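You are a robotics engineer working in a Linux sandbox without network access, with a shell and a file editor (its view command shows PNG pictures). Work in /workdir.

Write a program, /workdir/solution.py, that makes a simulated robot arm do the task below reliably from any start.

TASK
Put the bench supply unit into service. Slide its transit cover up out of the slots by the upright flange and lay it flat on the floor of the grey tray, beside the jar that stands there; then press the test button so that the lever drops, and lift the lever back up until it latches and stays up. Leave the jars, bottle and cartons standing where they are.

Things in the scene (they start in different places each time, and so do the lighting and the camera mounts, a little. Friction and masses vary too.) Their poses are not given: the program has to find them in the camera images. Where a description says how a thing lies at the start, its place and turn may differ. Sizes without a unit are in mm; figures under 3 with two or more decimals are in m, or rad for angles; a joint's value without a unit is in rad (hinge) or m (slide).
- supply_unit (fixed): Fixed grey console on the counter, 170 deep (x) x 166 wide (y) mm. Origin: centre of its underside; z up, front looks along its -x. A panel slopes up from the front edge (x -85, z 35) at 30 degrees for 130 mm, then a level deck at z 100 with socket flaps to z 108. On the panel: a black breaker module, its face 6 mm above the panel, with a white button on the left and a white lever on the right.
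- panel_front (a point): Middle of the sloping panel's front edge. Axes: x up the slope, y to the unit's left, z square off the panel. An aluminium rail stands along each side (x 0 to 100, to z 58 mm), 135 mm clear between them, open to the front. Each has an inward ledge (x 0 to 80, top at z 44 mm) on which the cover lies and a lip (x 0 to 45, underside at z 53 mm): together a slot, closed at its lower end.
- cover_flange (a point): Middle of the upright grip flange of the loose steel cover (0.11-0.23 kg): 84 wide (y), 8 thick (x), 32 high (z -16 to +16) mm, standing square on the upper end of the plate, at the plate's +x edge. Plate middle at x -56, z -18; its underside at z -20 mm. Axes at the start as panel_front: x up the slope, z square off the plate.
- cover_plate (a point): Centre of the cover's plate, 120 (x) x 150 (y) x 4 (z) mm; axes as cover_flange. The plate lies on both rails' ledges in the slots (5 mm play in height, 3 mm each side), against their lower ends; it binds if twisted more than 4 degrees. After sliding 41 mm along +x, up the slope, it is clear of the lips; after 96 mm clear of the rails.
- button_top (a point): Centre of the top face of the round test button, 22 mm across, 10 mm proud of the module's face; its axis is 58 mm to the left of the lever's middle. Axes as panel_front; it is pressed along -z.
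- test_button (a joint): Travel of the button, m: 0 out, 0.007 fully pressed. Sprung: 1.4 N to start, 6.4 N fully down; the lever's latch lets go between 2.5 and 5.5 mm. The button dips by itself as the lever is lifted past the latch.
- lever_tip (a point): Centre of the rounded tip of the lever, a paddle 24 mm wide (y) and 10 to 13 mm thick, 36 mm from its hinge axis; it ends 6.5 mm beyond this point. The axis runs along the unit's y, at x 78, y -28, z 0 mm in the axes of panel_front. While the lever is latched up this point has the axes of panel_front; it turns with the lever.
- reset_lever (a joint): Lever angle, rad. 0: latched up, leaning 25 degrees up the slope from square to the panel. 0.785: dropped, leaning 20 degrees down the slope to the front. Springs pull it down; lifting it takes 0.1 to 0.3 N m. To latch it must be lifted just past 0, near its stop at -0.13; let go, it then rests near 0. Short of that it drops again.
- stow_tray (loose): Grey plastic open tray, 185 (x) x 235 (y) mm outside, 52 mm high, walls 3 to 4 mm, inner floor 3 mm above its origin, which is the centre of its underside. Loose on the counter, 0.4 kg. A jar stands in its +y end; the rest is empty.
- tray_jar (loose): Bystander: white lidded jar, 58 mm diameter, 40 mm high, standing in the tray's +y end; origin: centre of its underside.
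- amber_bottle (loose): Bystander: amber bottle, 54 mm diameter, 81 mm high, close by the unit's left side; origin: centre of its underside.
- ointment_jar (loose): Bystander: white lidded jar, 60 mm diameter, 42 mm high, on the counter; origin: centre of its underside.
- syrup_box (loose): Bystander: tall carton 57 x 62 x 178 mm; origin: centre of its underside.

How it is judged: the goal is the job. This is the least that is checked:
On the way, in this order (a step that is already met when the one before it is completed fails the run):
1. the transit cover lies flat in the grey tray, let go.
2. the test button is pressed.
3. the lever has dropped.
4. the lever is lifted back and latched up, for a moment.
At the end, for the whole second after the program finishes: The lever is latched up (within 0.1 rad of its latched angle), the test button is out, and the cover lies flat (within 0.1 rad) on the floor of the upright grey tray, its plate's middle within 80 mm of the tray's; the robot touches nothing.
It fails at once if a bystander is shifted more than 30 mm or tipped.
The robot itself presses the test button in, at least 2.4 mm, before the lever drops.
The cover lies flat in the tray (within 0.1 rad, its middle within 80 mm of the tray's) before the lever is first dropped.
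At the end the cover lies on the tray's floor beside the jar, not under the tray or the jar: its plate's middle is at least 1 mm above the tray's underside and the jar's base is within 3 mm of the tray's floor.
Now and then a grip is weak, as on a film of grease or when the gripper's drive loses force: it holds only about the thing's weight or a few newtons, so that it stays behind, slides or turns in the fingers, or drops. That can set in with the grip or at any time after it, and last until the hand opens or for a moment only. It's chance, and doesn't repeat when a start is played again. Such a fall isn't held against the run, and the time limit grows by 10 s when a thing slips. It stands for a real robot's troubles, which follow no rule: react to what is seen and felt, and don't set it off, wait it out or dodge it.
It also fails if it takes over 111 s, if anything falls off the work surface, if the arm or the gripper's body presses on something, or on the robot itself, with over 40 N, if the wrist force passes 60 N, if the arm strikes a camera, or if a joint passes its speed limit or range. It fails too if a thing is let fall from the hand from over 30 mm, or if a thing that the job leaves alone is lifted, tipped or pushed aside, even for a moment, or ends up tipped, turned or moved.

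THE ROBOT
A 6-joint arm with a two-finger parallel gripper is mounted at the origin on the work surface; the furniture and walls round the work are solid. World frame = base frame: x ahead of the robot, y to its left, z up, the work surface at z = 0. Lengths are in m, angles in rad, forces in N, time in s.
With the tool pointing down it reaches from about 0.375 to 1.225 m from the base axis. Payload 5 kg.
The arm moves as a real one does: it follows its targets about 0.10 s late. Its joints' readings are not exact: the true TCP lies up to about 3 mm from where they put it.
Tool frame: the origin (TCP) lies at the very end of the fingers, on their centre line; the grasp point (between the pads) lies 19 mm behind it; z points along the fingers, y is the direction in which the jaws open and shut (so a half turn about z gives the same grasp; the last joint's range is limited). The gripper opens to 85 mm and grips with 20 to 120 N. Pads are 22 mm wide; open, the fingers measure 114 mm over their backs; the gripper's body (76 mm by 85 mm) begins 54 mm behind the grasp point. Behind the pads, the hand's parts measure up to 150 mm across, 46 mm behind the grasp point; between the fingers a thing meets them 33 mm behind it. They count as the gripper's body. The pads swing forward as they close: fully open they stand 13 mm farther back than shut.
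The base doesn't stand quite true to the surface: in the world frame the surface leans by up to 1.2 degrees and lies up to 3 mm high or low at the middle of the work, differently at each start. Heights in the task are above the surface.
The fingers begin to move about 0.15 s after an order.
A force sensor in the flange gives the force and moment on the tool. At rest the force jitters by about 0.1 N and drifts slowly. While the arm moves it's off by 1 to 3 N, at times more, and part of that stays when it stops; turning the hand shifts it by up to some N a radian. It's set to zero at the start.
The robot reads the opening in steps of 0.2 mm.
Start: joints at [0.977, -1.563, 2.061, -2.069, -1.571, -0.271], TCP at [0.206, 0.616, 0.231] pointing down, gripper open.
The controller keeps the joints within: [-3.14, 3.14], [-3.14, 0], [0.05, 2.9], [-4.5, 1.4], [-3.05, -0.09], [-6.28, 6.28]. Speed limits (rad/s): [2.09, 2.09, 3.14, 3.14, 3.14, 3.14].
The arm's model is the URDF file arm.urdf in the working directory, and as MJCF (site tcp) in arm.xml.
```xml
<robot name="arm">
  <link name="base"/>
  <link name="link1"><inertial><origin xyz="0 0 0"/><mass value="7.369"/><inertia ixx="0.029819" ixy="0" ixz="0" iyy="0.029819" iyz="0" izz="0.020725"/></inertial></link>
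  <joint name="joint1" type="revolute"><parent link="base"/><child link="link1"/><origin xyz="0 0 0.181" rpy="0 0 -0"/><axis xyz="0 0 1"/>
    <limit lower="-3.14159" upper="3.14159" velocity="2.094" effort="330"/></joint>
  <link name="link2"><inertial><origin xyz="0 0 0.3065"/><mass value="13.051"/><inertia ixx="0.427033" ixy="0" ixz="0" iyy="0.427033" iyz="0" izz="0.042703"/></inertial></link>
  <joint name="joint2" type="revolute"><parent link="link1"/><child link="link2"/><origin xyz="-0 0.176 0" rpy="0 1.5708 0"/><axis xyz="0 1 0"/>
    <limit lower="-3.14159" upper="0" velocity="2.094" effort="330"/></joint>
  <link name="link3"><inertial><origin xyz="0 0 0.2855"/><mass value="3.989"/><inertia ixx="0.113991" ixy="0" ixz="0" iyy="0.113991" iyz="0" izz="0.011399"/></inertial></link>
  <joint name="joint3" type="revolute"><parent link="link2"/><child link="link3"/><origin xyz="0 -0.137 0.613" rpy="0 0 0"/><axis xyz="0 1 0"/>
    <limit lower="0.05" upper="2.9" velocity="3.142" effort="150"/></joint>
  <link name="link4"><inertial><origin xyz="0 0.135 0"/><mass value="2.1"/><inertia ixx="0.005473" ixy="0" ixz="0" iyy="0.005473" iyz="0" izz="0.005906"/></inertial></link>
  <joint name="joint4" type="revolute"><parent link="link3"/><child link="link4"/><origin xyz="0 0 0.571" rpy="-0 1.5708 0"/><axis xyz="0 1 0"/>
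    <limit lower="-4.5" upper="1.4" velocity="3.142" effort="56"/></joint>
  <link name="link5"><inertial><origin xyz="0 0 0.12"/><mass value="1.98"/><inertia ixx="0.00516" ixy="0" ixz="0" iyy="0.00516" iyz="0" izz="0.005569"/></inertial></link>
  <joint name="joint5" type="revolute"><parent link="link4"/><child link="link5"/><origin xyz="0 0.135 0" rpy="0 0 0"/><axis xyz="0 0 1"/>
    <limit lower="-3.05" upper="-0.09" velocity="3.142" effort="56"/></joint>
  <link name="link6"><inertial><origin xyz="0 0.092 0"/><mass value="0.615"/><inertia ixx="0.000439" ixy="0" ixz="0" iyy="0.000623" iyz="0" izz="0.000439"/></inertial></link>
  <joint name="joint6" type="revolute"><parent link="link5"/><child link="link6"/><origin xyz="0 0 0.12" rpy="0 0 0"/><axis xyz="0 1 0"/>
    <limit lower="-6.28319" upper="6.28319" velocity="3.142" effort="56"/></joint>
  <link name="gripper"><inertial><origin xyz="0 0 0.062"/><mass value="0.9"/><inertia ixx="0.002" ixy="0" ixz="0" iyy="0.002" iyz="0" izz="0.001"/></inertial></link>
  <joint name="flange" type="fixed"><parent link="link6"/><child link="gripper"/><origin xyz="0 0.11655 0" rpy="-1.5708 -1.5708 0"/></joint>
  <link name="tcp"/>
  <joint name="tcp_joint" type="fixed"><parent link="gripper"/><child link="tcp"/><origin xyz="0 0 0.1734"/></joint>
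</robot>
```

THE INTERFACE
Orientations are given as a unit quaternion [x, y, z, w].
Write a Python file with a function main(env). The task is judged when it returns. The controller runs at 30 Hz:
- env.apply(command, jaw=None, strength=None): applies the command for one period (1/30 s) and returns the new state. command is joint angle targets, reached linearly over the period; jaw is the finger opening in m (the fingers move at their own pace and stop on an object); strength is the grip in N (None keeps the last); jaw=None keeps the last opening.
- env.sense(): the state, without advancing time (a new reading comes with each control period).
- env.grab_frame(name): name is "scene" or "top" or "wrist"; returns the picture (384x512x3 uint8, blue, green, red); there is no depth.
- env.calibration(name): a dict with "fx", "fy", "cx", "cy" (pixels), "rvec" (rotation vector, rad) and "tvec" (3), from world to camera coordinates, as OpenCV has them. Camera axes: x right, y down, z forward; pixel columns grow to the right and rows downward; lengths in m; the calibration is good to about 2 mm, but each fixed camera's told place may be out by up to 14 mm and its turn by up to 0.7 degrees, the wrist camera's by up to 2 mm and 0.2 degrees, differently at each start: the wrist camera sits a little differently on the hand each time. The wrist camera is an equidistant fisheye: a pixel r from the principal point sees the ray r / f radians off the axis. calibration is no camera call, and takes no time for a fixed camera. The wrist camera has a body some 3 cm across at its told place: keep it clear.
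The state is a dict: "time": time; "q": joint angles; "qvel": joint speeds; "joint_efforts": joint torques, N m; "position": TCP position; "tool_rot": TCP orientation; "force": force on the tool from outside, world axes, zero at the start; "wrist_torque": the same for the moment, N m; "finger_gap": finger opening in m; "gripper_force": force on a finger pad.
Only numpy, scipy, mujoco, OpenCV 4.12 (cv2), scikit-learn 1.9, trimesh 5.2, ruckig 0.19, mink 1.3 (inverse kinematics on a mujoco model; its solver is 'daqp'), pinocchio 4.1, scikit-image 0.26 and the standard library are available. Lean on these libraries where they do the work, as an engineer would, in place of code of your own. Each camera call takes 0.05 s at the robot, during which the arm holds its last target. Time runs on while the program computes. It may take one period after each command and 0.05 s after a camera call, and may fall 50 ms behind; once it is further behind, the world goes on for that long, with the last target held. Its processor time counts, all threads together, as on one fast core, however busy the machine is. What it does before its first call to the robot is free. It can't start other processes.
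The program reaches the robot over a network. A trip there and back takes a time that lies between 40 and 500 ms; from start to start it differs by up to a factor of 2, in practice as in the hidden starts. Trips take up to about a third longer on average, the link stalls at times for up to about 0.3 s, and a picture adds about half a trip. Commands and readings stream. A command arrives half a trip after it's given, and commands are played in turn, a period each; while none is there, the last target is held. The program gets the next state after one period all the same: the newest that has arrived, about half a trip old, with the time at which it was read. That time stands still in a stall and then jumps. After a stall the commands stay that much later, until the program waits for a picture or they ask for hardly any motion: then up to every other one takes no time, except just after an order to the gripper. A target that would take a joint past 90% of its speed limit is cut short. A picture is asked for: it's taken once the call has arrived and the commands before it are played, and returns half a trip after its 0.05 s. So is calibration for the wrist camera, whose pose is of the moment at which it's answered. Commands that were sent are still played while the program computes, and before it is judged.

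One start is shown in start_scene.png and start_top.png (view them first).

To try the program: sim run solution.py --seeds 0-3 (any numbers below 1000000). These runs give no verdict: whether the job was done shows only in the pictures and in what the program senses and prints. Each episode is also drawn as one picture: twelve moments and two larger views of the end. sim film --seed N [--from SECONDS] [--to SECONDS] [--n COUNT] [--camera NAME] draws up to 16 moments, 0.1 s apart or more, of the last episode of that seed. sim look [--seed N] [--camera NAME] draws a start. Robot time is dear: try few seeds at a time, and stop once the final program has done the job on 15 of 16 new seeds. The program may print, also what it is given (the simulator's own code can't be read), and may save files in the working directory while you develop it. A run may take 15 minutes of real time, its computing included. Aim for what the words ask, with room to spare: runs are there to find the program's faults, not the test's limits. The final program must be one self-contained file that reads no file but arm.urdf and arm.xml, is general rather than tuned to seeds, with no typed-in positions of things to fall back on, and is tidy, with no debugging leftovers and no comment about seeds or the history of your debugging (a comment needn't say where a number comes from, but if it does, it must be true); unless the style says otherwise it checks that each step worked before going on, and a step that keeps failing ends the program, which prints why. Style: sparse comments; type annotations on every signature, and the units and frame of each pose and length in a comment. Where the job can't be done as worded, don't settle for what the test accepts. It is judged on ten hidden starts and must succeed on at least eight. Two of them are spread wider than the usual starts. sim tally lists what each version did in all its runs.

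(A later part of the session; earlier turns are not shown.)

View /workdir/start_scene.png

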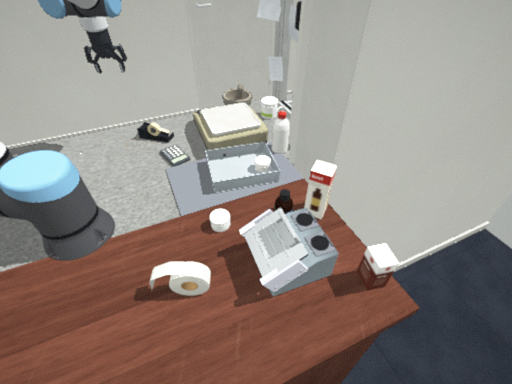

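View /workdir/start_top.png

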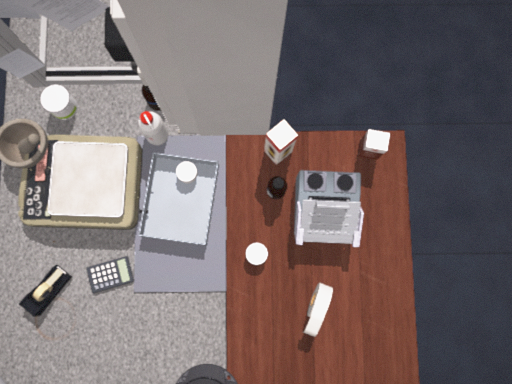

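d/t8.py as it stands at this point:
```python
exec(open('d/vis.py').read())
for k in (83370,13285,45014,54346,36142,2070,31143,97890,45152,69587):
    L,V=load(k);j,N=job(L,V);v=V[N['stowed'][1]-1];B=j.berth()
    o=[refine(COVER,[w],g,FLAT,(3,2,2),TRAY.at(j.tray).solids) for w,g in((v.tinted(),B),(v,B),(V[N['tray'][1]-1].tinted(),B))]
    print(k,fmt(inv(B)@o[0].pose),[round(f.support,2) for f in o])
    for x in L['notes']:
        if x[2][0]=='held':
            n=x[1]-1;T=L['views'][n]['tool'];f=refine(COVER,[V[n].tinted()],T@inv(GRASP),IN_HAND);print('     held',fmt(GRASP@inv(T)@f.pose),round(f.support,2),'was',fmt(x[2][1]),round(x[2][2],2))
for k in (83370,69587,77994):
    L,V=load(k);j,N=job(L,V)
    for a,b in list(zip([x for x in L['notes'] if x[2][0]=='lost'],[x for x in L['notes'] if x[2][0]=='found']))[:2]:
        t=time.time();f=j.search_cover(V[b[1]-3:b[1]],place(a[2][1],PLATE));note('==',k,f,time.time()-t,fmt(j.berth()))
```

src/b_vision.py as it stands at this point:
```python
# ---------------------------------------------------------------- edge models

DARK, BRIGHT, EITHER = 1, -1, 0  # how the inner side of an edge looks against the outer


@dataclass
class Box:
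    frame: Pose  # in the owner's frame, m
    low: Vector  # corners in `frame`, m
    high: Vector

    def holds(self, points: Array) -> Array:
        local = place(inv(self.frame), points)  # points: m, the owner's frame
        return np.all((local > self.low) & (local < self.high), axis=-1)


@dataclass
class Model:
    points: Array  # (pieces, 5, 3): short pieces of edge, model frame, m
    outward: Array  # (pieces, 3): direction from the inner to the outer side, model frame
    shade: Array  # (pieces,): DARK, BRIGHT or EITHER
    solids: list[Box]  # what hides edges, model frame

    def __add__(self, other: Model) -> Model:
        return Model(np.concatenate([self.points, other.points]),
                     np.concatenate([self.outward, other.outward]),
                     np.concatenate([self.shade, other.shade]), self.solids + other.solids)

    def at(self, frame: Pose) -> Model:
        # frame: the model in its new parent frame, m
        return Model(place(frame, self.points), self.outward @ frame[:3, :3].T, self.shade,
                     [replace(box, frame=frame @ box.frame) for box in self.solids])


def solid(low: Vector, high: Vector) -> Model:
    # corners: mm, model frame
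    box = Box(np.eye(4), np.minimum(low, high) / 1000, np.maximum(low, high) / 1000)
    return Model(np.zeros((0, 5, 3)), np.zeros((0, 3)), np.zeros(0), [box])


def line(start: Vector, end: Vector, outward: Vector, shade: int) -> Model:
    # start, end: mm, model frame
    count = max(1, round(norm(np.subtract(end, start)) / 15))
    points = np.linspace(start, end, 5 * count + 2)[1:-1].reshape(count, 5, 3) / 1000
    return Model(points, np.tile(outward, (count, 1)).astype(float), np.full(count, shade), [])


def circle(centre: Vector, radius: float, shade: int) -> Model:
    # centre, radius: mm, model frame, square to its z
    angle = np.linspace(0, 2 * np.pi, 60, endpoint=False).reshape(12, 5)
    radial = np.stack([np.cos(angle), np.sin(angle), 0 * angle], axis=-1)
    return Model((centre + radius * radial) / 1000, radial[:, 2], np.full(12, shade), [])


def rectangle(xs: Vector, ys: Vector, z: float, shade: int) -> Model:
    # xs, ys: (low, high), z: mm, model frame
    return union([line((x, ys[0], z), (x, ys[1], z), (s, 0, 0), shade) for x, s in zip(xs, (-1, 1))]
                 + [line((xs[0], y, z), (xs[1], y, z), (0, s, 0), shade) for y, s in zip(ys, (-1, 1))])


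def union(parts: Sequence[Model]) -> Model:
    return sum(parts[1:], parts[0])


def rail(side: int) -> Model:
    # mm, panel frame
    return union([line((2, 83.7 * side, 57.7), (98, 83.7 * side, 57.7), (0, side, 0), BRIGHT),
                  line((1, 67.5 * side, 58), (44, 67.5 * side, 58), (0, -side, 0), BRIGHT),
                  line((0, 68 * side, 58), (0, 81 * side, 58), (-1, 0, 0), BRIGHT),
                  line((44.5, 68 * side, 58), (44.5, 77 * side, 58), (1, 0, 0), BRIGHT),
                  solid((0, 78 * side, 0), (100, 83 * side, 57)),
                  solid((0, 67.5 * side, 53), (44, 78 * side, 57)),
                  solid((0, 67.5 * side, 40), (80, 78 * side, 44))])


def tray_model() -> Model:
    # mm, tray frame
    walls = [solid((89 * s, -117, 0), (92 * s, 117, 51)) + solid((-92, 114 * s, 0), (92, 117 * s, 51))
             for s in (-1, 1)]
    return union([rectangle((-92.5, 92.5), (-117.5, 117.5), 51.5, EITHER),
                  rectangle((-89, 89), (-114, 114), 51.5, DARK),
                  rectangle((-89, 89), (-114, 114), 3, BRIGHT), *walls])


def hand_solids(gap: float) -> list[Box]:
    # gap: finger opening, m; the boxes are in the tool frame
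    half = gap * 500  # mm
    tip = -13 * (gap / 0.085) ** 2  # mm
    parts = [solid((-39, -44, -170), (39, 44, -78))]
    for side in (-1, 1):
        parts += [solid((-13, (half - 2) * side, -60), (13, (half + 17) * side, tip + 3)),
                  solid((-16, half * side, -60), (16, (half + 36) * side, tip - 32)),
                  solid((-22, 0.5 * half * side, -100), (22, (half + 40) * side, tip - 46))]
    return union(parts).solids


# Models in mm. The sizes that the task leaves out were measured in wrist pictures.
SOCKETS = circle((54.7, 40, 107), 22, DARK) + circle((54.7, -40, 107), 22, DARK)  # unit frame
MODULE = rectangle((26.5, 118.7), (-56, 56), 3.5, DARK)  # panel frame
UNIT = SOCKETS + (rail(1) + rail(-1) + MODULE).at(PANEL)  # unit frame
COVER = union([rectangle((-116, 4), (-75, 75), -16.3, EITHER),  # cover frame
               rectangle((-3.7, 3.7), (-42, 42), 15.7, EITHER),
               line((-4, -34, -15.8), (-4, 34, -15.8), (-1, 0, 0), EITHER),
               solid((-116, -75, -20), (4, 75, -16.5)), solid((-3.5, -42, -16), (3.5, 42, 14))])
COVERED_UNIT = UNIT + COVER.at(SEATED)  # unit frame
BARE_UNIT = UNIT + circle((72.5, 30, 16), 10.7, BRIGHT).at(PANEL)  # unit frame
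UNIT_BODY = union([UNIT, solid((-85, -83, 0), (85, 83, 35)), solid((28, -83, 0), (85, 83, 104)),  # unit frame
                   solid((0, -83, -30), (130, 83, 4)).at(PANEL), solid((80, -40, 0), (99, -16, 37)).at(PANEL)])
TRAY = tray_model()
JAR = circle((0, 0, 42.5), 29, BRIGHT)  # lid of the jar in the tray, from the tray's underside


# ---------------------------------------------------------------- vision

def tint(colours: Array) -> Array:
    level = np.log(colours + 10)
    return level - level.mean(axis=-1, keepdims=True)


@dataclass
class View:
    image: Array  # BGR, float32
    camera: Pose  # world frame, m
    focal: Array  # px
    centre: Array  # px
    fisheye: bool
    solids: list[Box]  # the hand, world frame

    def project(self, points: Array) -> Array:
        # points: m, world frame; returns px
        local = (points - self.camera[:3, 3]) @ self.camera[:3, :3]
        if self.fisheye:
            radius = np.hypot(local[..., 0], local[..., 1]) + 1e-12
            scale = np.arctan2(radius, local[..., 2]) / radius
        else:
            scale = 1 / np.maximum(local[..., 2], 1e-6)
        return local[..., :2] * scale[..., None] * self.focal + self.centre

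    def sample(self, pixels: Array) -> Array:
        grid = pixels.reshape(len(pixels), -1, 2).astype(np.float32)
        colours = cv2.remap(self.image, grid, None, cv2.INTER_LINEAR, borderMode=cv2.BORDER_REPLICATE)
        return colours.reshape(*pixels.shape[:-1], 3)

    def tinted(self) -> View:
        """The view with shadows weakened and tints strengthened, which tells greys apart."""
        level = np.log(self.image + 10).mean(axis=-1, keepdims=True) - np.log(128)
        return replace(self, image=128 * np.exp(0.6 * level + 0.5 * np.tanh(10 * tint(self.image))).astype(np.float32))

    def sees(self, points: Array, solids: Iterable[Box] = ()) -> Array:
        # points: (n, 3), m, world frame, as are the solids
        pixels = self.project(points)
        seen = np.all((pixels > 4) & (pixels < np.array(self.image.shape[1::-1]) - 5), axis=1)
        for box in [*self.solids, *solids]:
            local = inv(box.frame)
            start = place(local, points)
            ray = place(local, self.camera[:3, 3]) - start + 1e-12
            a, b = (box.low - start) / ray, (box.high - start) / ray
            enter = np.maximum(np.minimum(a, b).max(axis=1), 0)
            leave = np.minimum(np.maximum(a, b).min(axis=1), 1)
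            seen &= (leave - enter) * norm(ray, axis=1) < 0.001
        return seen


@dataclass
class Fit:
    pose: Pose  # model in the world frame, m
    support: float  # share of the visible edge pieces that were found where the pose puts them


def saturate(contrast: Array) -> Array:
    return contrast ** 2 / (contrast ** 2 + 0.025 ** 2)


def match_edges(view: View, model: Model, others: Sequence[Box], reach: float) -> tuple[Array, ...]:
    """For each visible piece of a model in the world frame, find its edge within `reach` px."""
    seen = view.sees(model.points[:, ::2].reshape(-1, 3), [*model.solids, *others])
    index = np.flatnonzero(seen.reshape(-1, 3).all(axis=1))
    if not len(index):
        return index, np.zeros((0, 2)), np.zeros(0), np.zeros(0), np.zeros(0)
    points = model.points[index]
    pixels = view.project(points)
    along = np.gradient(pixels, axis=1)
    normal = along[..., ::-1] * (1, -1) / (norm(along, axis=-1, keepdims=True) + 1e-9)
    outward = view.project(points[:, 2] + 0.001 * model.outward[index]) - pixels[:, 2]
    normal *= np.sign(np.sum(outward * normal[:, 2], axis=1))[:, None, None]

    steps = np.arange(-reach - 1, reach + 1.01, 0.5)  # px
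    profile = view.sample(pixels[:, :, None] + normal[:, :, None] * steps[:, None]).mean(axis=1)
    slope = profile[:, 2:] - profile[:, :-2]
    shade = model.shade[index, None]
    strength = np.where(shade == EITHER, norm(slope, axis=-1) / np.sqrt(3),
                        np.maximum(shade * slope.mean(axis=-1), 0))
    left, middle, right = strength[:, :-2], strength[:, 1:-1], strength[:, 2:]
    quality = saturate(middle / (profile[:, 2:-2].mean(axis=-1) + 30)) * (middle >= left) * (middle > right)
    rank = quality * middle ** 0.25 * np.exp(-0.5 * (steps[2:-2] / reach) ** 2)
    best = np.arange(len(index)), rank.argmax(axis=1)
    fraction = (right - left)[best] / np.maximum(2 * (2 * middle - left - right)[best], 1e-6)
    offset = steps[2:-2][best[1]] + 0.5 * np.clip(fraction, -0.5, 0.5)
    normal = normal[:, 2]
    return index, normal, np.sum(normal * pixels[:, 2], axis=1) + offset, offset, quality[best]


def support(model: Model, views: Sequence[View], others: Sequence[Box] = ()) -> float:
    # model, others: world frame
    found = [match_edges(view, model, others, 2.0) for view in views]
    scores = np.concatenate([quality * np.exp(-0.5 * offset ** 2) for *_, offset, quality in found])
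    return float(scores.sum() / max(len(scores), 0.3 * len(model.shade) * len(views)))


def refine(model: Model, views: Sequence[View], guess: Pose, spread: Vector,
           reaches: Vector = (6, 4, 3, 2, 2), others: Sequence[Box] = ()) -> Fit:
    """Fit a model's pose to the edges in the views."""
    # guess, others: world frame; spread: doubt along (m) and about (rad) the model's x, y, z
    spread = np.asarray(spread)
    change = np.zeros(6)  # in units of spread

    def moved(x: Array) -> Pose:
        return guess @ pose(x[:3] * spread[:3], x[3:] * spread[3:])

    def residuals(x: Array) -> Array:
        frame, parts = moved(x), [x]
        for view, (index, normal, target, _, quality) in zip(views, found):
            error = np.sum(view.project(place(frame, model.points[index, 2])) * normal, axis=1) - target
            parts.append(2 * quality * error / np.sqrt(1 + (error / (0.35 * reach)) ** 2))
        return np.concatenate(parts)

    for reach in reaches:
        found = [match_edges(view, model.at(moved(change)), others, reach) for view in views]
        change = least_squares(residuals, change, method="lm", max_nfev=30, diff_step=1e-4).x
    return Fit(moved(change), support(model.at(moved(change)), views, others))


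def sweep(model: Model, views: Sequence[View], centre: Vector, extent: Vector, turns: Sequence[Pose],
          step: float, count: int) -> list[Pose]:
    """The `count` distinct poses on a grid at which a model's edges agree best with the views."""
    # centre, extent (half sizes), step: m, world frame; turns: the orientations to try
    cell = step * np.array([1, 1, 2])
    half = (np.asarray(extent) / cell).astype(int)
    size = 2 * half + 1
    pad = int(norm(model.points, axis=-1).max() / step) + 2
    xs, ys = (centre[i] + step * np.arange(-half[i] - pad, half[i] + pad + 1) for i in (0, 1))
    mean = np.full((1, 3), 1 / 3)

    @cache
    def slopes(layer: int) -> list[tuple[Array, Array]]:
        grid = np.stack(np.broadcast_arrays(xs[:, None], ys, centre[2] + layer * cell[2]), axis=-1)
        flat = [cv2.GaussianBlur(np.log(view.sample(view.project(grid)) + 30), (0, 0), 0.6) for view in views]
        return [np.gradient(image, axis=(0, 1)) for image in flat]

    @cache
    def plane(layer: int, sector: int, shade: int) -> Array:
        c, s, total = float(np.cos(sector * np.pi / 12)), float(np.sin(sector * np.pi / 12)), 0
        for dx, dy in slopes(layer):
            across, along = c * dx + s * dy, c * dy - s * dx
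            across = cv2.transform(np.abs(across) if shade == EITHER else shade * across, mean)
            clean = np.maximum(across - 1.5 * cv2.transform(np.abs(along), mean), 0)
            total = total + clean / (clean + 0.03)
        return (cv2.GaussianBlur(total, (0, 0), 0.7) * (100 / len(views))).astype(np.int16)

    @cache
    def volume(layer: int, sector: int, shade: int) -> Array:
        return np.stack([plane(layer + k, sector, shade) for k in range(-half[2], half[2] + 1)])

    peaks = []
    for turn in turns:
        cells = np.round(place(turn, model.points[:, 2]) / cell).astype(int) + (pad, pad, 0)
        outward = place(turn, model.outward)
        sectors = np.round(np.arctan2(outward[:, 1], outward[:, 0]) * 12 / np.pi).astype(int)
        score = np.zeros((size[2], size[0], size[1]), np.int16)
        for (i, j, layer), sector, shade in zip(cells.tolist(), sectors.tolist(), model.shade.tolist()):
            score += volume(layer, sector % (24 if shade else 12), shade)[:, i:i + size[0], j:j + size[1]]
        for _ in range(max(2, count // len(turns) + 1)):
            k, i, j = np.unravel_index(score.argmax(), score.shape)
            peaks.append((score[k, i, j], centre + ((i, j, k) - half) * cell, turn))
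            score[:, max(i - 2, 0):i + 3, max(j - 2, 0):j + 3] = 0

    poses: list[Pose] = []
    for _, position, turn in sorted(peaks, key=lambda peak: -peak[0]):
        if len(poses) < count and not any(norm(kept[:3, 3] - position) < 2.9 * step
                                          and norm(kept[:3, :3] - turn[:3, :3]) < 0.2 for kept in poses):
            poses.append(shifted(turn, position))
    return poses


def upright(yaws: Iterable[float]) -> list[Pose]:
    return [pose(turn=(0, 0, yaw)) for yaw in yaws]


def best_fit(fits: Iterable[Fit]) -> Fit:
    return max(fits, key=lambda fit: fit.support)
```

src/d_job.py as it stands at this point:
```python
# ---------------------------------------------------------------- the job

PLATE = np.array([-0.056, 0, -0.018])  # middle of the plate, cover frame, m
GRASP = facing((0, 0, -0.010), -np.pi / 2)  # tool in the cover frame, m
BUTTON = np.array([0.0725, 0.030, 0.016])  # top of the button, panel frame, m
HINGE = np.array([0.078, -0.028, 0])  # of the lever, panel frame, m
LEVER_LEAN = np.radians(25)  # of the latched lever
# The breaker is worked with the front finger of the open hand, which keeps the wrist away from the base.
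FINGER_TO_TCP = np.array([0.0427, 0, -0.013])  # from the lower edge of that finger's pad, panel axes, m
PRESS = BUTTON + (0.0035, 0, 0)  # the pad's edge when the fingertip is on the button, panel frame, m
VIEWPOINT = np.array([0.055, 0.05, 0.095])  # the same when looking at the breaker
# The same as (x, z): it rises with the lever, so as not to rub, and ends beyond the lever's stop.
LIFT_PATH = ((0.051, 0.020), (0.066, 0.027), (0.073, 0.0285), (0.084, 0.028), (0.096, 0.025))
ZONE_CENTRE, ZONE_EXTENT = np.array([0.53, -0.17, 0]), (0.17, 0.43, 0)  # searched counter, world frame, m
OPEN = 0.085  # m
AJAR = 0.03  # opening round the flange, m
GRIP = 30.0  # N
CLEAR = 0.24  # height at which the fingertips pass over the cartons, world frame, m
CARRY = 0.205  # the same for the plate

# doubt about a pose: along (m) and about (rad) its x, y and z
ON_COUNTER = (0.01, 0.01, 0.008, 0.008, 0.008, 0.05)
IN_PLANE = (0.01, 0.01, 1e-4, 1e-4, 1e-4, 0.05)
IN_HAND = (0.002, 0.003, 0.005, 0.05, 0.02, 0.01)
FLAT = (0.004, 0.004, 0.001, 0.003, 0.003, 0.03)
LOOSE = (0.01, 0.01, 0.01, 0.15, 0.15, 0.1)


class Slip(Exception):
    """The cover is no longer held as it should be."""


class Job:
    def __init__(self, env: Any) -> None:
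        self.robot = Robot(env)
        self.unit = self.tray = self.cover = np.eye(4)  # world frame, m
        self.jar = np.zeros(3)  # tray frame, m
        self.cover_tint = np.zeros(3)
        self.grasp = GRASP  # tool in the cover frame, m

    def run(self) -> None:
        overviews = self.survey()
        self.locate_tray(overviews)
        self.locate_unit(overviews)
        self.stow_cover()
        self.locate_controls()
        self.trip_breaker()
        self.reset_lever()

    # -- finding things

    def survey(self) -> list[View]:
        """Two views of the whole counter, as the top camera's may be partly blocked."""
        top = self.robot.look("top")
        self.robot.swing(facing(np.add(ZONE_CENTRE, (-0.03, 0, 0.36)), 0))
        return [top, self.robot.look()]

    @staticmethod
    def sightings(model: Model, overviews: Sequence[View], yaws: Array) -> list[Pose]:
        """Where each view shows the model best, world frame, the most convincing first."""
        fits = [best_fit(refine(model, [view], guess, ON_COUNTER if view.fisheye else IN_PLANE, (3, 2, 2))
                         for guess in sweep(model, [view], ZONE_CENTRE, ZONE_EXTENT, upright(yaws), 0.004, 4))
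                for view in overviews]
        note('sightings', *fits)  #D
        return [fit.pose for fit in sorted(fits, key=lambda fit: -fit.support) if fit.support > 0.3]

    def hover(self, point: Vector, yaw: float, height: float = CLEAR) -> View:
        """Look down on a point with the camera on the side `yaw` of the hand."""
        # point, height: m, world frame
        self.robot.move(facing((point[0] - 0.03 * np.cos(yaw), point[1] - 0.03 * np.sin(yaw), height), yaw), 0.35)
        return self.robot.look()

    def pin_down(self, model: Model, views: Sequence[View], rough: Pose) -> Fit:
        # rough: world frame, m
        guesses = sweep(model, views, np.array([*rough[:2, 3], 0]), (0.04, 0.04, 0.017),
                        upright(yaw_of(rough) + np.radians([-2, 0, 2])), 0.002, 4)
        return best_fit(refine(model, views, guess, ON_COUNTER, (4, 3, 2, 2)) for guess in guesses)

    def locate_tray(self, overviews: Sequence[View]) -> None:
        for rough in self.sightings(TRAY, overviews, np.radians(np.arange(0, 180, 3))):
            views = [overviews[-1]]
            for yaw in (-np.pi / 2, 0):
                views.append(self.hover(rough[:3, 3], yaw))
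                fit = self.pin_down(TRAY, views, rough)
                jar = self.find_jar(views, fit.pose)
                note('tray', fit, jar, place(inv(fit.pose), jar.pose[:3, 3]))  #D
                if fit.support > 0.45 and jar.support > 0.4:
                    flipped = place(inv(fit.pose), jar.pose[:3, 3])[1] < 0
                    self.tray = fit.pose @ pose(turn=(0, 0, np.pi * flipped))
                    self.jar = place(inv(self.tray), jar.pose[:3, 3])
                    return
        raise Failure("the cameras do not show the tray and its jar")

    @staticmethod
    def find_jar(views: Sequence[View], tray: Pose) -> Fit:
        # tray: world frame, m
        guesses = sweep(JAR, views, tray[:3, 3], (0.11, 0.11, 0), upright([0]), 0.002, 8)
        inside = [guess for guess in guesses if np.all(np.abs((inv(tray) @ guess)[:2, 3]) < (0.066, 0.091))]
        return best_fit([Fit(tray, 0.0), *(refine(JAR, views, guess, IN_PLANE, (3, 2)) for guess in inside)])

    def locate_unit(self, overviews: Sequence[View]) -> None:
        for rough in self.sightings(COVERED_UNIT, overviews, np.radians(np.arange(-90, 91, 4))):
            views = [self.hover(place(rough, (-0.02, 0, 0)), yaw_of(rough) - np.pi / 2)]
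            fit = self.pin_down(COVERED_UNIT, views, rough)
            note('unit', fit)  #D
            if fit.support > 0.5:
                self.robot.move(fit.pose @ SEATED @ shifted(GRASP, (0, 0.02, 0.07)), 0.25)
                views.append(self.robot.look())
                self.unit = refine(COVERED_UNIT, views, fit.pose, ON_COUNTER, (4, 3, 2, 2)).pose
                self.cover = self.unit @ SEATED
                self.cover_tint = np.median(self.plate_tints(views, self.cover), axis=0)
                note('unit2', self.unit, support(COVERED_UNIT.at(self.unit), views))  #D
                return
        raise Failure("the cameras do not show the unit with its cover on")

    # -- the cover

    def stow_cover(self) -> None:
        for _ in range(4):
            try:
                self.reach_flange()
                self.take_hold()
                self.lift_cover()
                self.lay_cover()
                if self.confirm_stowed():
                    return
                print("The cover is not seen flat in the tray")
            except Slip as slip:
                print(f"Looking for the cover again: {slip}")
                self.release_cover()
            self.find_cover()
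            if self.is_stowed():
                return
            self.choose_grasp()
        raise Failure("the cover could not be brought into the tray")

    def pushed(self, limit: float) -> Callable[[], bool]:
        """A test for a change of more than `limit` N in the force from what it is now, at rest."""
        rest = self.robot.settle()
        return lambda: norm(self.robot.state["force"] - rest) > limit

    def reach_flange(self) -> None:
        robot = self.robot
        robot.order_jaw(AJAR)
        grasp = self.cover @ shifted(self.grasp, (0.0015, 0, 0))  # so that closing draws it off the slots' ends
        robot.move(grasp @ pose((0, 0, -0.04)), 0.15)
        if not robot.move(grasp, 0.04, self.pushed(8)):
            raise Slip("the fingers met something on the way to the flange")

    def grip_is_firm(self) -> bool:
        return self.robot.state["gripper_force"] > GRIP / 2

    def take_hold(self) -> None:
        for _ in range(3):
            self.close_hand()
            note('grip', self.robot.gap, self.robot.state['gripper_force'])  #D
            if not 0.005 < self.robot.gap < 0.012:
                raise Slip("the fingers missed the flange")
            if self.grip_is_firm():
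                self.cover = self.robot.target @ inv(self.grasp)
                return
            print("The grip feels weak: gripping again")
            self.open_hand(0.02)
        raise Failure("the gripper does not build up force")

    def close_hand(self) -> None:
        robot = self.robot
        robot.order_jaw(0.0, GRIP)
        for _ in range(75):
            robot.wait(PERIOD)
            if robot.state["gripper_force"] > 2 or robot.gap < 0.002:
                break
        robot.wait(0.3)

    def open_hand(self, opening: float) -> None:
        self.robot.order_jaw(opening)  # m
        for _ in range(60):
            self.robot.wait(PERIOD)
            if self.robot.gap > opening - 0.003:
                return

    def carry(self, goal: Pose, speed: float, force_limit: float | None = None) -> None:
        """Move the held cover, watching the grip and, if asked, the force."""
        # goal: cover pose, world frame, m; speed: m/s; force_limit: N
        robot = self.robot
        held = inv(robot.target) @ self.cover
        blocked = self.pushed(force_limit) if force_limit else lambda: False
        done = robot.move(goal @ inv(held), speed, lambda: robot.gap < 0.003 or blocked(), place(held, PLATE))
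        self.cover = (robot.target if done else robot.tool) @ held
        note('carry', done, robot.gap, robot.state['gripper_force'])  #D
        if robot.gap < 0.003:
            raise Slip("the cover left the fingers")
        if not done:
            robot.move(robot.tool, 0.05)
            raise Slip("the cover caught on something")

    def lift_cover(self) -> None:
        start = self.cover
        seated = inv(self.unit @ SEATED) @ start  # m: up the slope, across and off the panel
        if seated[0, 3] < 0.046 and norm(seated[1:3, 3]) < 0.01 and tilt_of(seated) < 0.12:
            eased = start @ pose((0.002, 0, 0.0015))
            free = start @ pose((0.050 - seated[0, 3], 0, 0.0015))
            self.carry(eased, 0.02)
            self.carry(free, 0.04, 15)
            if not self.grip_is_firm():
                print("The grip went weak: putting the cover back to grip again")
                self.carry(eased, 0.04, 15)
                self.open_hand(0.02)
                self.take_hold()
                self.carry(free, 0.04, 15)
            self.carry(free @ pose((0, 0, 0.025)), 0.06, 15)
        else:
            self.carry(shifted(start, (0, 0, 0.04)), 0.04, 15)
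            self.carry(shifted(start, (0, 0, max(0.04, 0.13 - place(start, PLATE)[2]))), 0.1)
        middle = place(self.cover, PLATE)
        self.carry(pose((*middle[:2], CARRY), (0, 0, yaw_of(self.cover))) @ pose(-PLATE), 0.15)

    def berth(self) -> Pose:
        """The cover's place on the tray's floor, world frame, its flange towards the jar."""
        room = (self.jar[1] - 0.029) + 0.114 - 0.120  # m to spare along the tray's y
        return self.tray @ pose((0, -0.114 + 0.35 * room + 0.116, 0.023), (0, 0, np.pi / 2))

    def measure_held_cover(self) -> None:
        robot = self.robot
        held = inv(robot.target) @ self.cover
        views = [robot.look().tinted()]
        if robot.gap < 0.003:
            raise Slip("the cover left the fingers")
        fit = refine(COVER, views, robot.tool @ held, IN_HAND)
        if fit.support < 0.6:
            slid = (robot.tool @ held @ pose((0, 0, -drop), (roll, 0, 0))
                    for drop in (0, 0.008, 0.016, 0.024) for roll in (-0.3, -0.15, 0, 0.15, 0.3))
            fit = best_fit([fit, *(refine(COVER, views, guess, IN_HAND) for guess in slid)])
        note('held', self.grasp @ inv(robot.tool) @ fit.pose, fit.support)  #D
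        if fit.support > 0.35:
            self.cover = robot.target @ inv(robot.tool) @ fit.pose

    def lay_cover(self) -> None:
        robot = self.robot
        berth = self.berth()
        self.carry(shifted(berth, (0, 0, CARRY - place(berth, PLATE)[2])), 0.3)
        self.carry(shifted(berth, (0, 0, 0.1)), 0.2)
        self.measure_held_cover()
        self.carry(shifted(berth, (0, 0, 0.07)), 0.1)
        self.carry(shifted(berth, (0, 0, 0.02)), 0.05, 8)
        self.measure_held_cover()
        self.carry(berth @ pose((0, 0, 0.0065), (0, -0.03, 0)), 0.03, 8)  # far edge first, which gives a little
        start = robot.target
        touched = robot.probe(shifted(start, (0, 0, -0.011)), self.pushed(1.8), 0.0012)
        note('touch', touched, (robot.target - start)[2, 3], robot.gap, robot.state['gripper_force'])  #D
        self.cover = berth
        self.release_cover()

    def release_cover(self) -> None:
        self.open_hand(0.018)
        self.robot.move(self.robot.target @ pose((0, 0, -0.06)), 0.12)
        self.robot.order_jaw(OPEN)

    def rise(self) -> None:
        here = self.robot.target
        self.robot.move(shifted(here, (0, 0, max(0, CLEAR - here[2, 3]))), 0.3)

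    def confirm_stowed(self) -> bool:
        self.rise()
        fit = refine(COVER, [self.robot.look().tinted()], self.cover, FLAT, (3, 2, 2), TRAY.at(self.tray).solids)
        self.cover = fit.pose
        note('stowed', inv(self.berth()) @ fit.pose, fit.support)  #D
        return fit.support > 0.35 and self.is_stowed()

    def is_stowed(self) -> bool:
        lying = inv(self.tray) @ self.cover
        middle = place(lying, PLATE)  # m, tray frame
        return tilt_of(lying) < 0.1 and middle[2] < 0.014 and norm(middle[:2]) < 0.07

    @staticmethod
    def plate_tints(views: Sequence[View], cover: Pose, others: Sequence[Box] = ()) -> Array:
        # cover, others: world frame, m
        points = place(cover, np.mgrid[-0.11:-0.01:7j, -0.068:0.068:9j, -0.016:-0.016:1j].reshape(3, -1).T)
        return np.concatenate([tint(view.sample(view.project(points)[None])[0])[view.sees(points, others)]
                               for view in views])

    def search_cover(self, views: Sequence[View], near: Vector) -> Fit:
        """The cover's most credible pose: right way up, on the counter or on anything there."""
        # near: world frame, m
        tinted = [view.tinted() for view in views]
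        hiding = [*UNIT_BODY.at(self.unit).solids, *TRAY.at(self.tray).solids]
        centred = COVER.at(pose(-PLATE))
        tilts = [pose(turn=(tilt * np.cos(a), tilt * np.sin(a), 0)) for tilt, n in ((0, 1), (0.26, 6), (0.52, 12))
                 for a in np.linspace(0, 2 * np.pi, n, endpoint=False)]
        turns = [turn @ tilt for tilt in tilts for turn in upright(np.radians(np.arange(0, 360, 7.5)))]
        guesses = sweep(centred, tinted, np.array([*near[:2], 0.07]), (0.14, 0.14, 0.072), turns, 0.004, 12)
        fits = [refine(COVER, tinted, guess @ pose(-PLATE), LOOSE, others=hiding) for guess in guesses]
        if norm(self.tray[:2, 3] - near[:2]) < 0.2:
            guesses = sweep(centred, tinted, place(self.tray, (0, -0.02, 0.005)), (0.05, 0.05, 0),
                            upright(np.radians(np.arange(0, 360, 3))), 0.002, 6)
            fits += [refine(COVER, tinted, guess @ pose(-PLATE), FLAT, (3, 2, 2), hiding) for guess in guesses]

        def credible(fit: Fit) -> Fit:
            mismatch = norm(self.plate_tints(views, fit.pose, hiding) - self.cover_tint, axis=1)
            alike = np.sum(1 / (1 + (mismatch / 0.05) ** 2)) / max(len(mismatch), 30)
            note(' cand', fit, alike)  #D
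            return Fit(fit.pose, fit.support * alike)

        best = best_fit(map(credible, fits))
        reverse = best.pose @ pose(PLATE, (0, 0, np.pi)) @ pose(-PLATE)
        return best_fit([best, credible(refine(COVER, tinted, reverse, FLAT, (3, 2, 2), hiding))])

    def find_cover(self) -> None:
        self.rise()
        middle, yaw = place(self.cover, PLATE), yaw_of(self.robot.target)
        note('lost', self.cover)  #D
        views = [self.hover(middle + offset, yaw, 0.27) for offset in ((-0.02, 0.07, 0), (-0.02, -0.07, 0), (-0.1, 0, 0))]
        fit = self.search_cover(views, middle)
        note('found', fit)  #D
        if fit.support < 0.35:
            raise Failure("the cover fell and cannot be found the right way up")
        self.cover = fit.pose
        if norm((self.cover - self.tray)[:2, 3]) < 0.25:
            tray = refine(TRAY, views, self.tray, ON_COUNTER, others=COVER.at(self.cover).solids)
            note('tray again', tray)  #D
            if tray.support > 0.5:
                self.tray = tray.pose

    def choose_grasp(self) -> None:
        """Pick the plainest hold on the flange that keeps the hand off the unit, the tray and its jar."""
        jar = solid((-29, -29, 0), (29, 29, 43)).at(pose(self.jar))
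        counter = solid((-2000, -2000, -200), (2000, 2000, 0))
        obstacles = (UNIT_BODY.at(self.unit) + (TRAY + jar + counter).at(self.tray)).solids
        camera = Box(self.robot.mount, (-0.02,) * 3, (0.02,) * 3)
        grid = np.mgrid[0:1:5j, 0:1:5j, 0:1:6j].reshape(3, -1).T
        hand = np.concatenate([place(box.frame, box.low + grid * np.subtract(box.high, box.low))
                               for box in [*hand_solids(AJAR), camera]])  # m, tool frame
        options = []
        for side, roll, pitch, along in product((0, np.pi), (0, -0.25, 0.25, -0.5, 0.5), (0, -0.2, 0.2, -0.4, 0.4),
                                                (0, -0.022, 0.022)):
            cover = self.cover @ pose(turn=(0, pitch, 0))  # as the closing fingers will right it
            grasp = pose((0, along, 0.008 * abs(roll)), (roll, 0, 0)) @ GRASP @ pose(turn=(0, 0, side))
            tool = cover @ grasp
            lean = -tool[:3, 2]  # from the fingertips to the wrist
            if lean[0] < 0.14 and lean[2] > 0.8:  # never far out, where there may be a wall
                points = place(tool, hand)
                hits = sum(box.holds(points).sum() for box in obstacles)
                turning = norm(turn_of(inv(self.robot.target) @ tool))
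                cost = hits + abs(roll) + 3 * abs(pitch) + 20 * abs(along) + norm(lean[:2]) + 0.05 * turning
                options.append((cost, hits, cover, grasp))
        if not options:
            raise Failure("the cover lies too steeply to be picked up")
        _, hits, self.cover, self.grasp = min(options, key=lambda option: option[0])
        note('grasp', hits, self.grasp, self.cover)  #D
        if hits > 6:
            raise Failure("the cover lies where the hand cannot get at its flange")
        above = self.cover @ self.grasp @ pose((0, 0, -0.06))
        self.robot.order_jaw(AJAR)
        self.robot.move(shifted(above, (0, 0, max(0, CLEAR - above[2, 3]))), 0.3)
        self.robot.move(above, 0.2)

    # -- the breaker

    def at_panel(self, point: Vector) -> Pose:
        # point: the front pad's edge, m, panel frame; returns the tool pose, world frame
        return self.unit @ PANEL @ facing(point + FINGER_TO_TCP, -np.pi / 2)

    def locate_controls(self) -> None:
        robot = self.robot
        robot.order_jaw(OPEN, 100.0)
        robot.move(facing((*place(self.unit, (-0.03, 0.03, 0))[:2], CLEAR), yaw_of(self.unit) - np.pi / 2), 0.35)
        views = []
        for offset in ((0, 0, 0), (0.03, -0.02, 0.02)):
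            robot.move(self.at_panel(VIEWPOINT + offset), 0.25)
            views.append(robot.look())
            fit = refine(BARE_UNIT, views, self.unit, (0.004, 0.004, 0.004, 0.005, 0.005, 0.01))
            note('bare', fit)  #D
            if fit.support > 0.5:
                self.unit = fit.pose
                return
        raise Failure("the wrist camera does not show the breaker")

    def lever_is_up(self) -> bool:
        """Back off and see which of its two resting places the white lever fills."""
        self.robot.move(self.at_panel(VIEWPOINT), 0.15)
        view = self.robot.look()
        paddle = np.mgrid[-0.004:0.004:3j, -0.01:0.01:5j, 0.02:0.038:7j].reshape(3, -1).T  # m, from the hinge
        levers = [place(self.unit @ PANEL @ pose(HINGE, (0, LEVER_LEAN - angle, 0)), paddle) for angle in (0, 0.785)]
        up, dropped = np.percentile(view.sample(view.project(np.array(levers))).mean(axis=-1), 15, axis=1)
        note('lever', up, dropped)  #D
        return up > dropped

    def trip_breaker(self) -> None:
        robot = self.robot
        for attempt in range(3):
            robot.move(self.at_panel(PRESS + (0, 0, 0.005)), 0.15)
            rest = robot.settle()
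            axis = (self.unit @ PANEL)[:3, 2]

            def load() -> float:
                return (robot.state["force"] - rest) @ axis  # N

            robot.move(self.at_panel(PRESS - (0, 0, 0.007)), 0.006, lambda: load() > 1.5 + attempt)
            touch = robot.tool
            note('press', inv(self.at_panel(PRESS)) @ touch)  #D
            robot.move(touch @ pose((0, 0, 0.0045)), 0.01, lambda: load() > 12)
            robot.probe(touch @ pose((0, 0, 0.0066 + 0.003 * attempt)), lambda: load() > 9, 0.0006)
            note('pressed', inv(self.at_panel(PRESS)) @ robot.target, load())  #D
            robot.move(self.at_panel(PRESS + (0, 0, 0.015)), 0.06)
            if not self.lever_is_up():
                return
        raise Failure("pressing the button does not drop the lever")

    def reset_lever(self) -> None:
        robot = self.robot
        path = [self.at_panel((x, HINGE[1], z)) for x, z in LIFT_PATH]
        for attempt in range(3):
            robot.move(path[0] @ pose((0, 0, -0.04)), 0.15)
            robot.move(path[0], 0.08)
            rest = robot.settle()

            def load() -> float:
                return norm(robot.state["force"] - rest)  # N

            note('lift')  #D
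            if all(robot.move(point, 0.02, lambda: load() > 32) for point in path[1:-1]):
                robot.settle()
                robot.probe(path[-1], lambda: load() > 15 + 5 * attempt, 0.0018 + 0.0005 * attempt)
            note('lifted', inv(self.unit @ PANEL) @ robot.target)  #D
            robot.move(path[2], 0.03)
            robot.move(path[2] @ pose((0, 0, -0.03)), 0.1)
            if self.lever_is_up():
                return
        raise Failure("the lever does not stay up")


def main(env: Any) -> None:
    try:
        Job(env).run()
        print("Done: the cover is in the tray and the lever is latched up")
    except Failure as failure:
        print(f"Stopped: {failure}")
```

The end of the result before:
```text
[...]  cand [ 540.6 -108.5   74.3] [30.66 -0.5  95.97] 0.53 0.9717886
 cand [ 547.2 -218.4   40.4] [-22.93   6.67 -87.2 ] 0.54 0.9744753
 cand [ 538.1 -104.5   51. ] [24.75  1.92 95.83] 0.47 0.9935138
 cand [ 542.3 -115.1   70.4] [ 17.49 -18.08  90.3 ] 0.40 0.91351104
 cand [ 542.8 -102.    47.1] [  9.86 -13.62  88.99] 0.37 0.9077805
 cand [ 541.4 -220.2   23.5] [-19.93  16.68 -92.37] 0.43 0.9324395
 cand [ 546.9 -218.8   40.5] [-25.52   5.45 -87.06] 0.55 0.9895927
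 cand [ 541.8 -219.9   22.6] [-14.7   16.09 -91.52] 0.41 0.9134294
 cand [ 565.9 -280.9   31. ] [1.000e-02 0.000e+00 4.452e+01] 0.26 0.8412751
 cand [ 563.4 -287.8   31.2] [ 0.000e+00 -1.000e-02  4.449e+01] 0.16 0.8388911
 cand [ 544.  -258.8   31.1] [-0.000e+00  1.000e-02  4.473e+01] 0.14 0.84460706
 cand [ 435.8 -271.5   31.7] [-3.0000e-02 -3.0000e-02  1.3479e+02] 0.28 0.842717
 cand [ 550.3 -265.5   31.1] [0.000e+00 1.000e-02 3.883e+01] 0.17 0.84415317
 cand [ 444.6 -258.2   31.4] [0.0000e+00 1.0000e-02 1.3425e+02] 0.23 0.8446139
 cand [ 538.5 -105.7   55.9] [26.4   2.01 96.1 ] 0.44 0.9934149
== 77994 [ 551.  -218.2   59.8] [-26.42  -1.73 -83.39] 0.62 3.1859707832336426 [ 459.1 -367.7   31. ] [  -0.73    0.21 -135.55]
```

```bash
cd /workdir; python - <<'E'
def rep(a,b):
    global s
    assert a in s,a
    s=s.replace(a,b)
s=open('src/b_vision.py').read()
rep("""    solids: list[Box]  # the hand, world frame
""","""    solids: list[Box]  # the hand, world frame
    novelty: Array | None = None  # per pixel: low where an edge is already accounted for
""")
rep('''    def tinted(self)''','''    def weight(self, pixels: Array) -> Array:
        if self.novelty is None:
            return np.ones(pixels.shape[:-1], np.float32)
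        column, row = np.moveaxis(np.round(pixels).astype(int), -1, 0)
        return self.novelty[row.clip(0, len(self.novelty) - 1), column.clip(0, self.novelty.shape[1] - 1)]

    def discounting(self, known: Model) -> View:
        """The view with little weight on the edges of a model in the world frame."""
        novelty = np.ones(self.image.shape[:2], np.float32)
        for piece in self.project(known.points[self.sees(known.points[:, 2], known.solids)]):
            cv2.polylines(novelty, [np.round(piece).astype(np.int32)], False, 0.35, 4)
        return replace(self, novelty=novelty)

    def tinted(self)''')
rep("""+ offset, offset, quality[best]""","""+ offset, offset, quality[best] * view.weight(pixels[:, 2])""")
rep('''    def slopes(layer: int) -> list[tuple[Array, Array]]:''','''    def slopes(layer: int) -> list[tuple[Array, ...]]:''')
rep('''        flat = [cv2.GaussianBlur(np.log(view.sample(view.project(grid)) + 30), (0, 0), 0.6) for view in views]
        return [np.gradient(image, axis=(0, 1)) for image in flat]
''','''        result = []
        for view in views:
            pixels = view.project(grid)
            flat = cv2.GaussianBlur(np.log(view.sample(pixels) + 30), (0, 0), 0.6)
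            result.append((*np.gradient(flat, axis=(0, 1)), view.weight(pixels)))
        return result
''')
rep("for dx, dy in slopes","for dx, dy, weight in slopes")
rep("total + clean /","total + weight * clean /")
open('src/b_vision.py','w').write(s)
s=open('src/d_job.py').read()
rep("""        tinted = [view.tinted() for view in views]
        hiding = [*UNIT_BODY.at(self.unit).solids, *TRAY.at(self.tray).solids]
""","""        known = UNIT_BODY.at(self.unit) + TRAY.at(self.tray)
        tinted, hiding = [view.tinted().discounting(known) for view in views], known.solids
""")
rep("""        if norm(self.tray[:2, 3] - near[:2]) < 0.2:
""","""        fits.append(refine(COVER, tinted, self.unit @ SEATED, FLAT, (3, 2, 2), hiding))
        if norm(self.tray[:2, 3] - near[:2]) < 0.2:
""")
rep("""                            upright(np.radians(np.arange(0, 360, 3))), 0.002, 6)
            fits += [refine(COVER, tinted, guess @ pose(-PLATE), FLAT, (3, 2, 2), hiding) for guess in guesses]
""","""                            upright(np.radians(np.arange(0, 360, 3))), 0.002, 6)
            fits += [refine(COVER, tinted, guess, FLAT, (3, 2, 2), hiding)
                     for guess in [self.berth(), *(guess @ pose(-PLATE) for guess in guesses)]]
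""")
open('src/d_job.py','w').write(s)
E
sed -i 's/)))\[:2\]:/)))[:3]:/; s/^for k in (83370,13285.*/for k in ():/' d/t8.py; python d/t8.py | awk '{print}' | grep -E "==| 0\.[4-9][0-9] 0"
```

```text
 cand [ 497.4 -301.1   29.8] [  0.64   0.11 -83.8 ] 0.61 0.94911397
 cand [ 497.5 -301.    30. ] [-1.000e-02 -7.000e-02 -8.388e+01] 0.62 0.94926167
 cand [ 481.4 -182.4   30.1] [-2.000e-02 -1.000e-02  9.747e+01] 0.42 0.9493512
 cand [ 496.3 -294.5   28.7] [-1.000e-02 -1.200e-01 -8.362e+01] 0.46 0.94726276
 cand [ 481.9 -187.9   29.7] [1.000e-02 5.000e-02 9.784e+01] 0.40 0.95322853
== 83370 [ 497.5 -301.    30. ] [-1.000e-02 -7.000e-02 -8.388e+01] 0.59 3.275076150894165 [ 497.9 -299.6   30.6] [  0.68   0.2  -83.44]
 cand [ 491.6 -304.8   27.4] [  6.75  13.18 -82.81] 0.48 0.9108804
 cand [ 493.1 -301.7   32.3] [  0.76   2.25 -83.81] 0.54 0.91688156
 cand [ 492.7 -304.8   27.4] [  4.5   12.83 -82.64] 0.48 0.9114479
 cand [ 479.  -196.6   53.8] [ -4.79 -12.2   97.02] 0.46 0.9231794
 cand [ 492.  -301.7   32. ] [  2.02   2.25 -84.15] 0.54 0.9169017
 cand [ 491.6 -304.8   27.3] [  6.76  13.28 -82.78] 0.47 0.9108981
 cand [ 477.5 -190.4   34.2] [ -8.35 -15.06  96.32] 0.47 0.91890323
 cand [ 492.3 -300.     0.9] [  5.91  37.39 -81.37] 0.44 0.90641266
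 cand [ 496.6 -300.9   29.1] [  0.64   0.12 -83.52] 0.57 0.9169491
 cand [ 492.6 -301.4   29.4] [ 1.000e-02 -3.000e-02 -8.398e+01] 0.54 0.915276
 cand [ 492.2 -301.6   30. ] [ 2.000e-02  1.000e-02 -8.427e+01] 0.53 0.91567355
 cand [ 509.  -299.7   29.7] [ 2.000e-02 -4.000e-02 -8.365e+01] 0.41 0.91824913
 cand [ 478.5 -303.1   29.5] [-1.000e-02 -4.000e-02 -8.324e+01] 0.46 0.89161605
 cand [ 480.9 -190.6   29.9] [-0.65 -0.11 95.88] 0.41 0.92317086
== 83370 [ 496.6 -300.9   29.1] [  0.64   0.12 -83.52] 0.52 3.0268068313598633 [ 497.9 -299.6   30.6] [  0.68   0.2  -83.44]
 cand [ 489.  -376.6  137.5] [ 0.93  0.91 -3.  ] 0.52 0.965378
 cand [ 494.8 -375.9  135.2] [-0.73  7.6  -1.95] 0.88 0.9632843
 cand [ 494.8 -375.9  135.2] [-0.77  7.6  -1.96] 0.88 0.9632878
 cand [ 384.1 -372.4  150. ] [  0.43  -7.94 178.08] 0.54 0.96076643
 cand [ 453.6 -450.   150.7] [ -5.88  -4.47 -90.73] 0.41 0.92670846
 cand [ 384.1 -372.3  150.2] [  0.47  -8.02 178.08] 0.54 0.9607697
 cand [ 489.5 -378.4  144.2] [ 1.76 -1.11 -3.29] 0.51 0.96442556
 cand [ 384.1 -372.4  150.1] [  0.33  -8.01 178.1 ] 0.55 0.96077746
 cand [ 494.7 -375.9  135.3] [-0.79  7.58 -1.96] 0.88 0.9632867
 cand [ 384.  -372.1  149.6] [  0.76  -7.67 178.03] 0.54 0.9607473
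== 69587 [ 494.8 -375.9  135.2] [-0.77  7.6  -1.96] 0.85 2.5256617069244385 [542.    7.4  29.4] [1.7000e-01 1.0000e-01 1.0223e+02]
 cand [ 551.1 -218.2   59.7] [-26.44  -1.66 -83.37] 0.61 0.993591
 cand [ 548.5 -220.9   49.7] [-26.44   3.8  -85.95] 0.50 0.9936366
 cand [ 540.9 -111.7   77.4] [30.26 -4.91 96.09] 0.47 0.97101486
 cand [ 540.6 -108.4   74.1] [30.64 -0.4  95.97] 0.51 0.9723616
 cand [ 547.1 -219.    41.5] [-24.96   5.04 -87.21] 0.54 0.98984665
 cand [ 543.6 -108.1   68.4] [ 24.76 -10.    90.57] 0.44 0.9550831
 cand [ 542.3 -115.1   70.4] [ 17.49 -18.08  90.3 ] 0.40 0.91351104
 cand [ 550.8 -219.    47.2] [-24.54   4.12 -83.4 ] 0.52 0.99330306
 cand [ 542.1 -219.7   21.6] [-21.79  15.47 -91.99] 0.43 0.9461327
 cand [ 538.3 -106.2   56.2] [26.43  1.79 96.39] 0.43 0.99334836
== 77994 [ 551.1 -218.2   59.7] [-26.44  -1.66 -83.37] 0.61 3.195547342300415 [ 459.1 -367.7   31. ] [  -0.73    0.21 -135.55]
```

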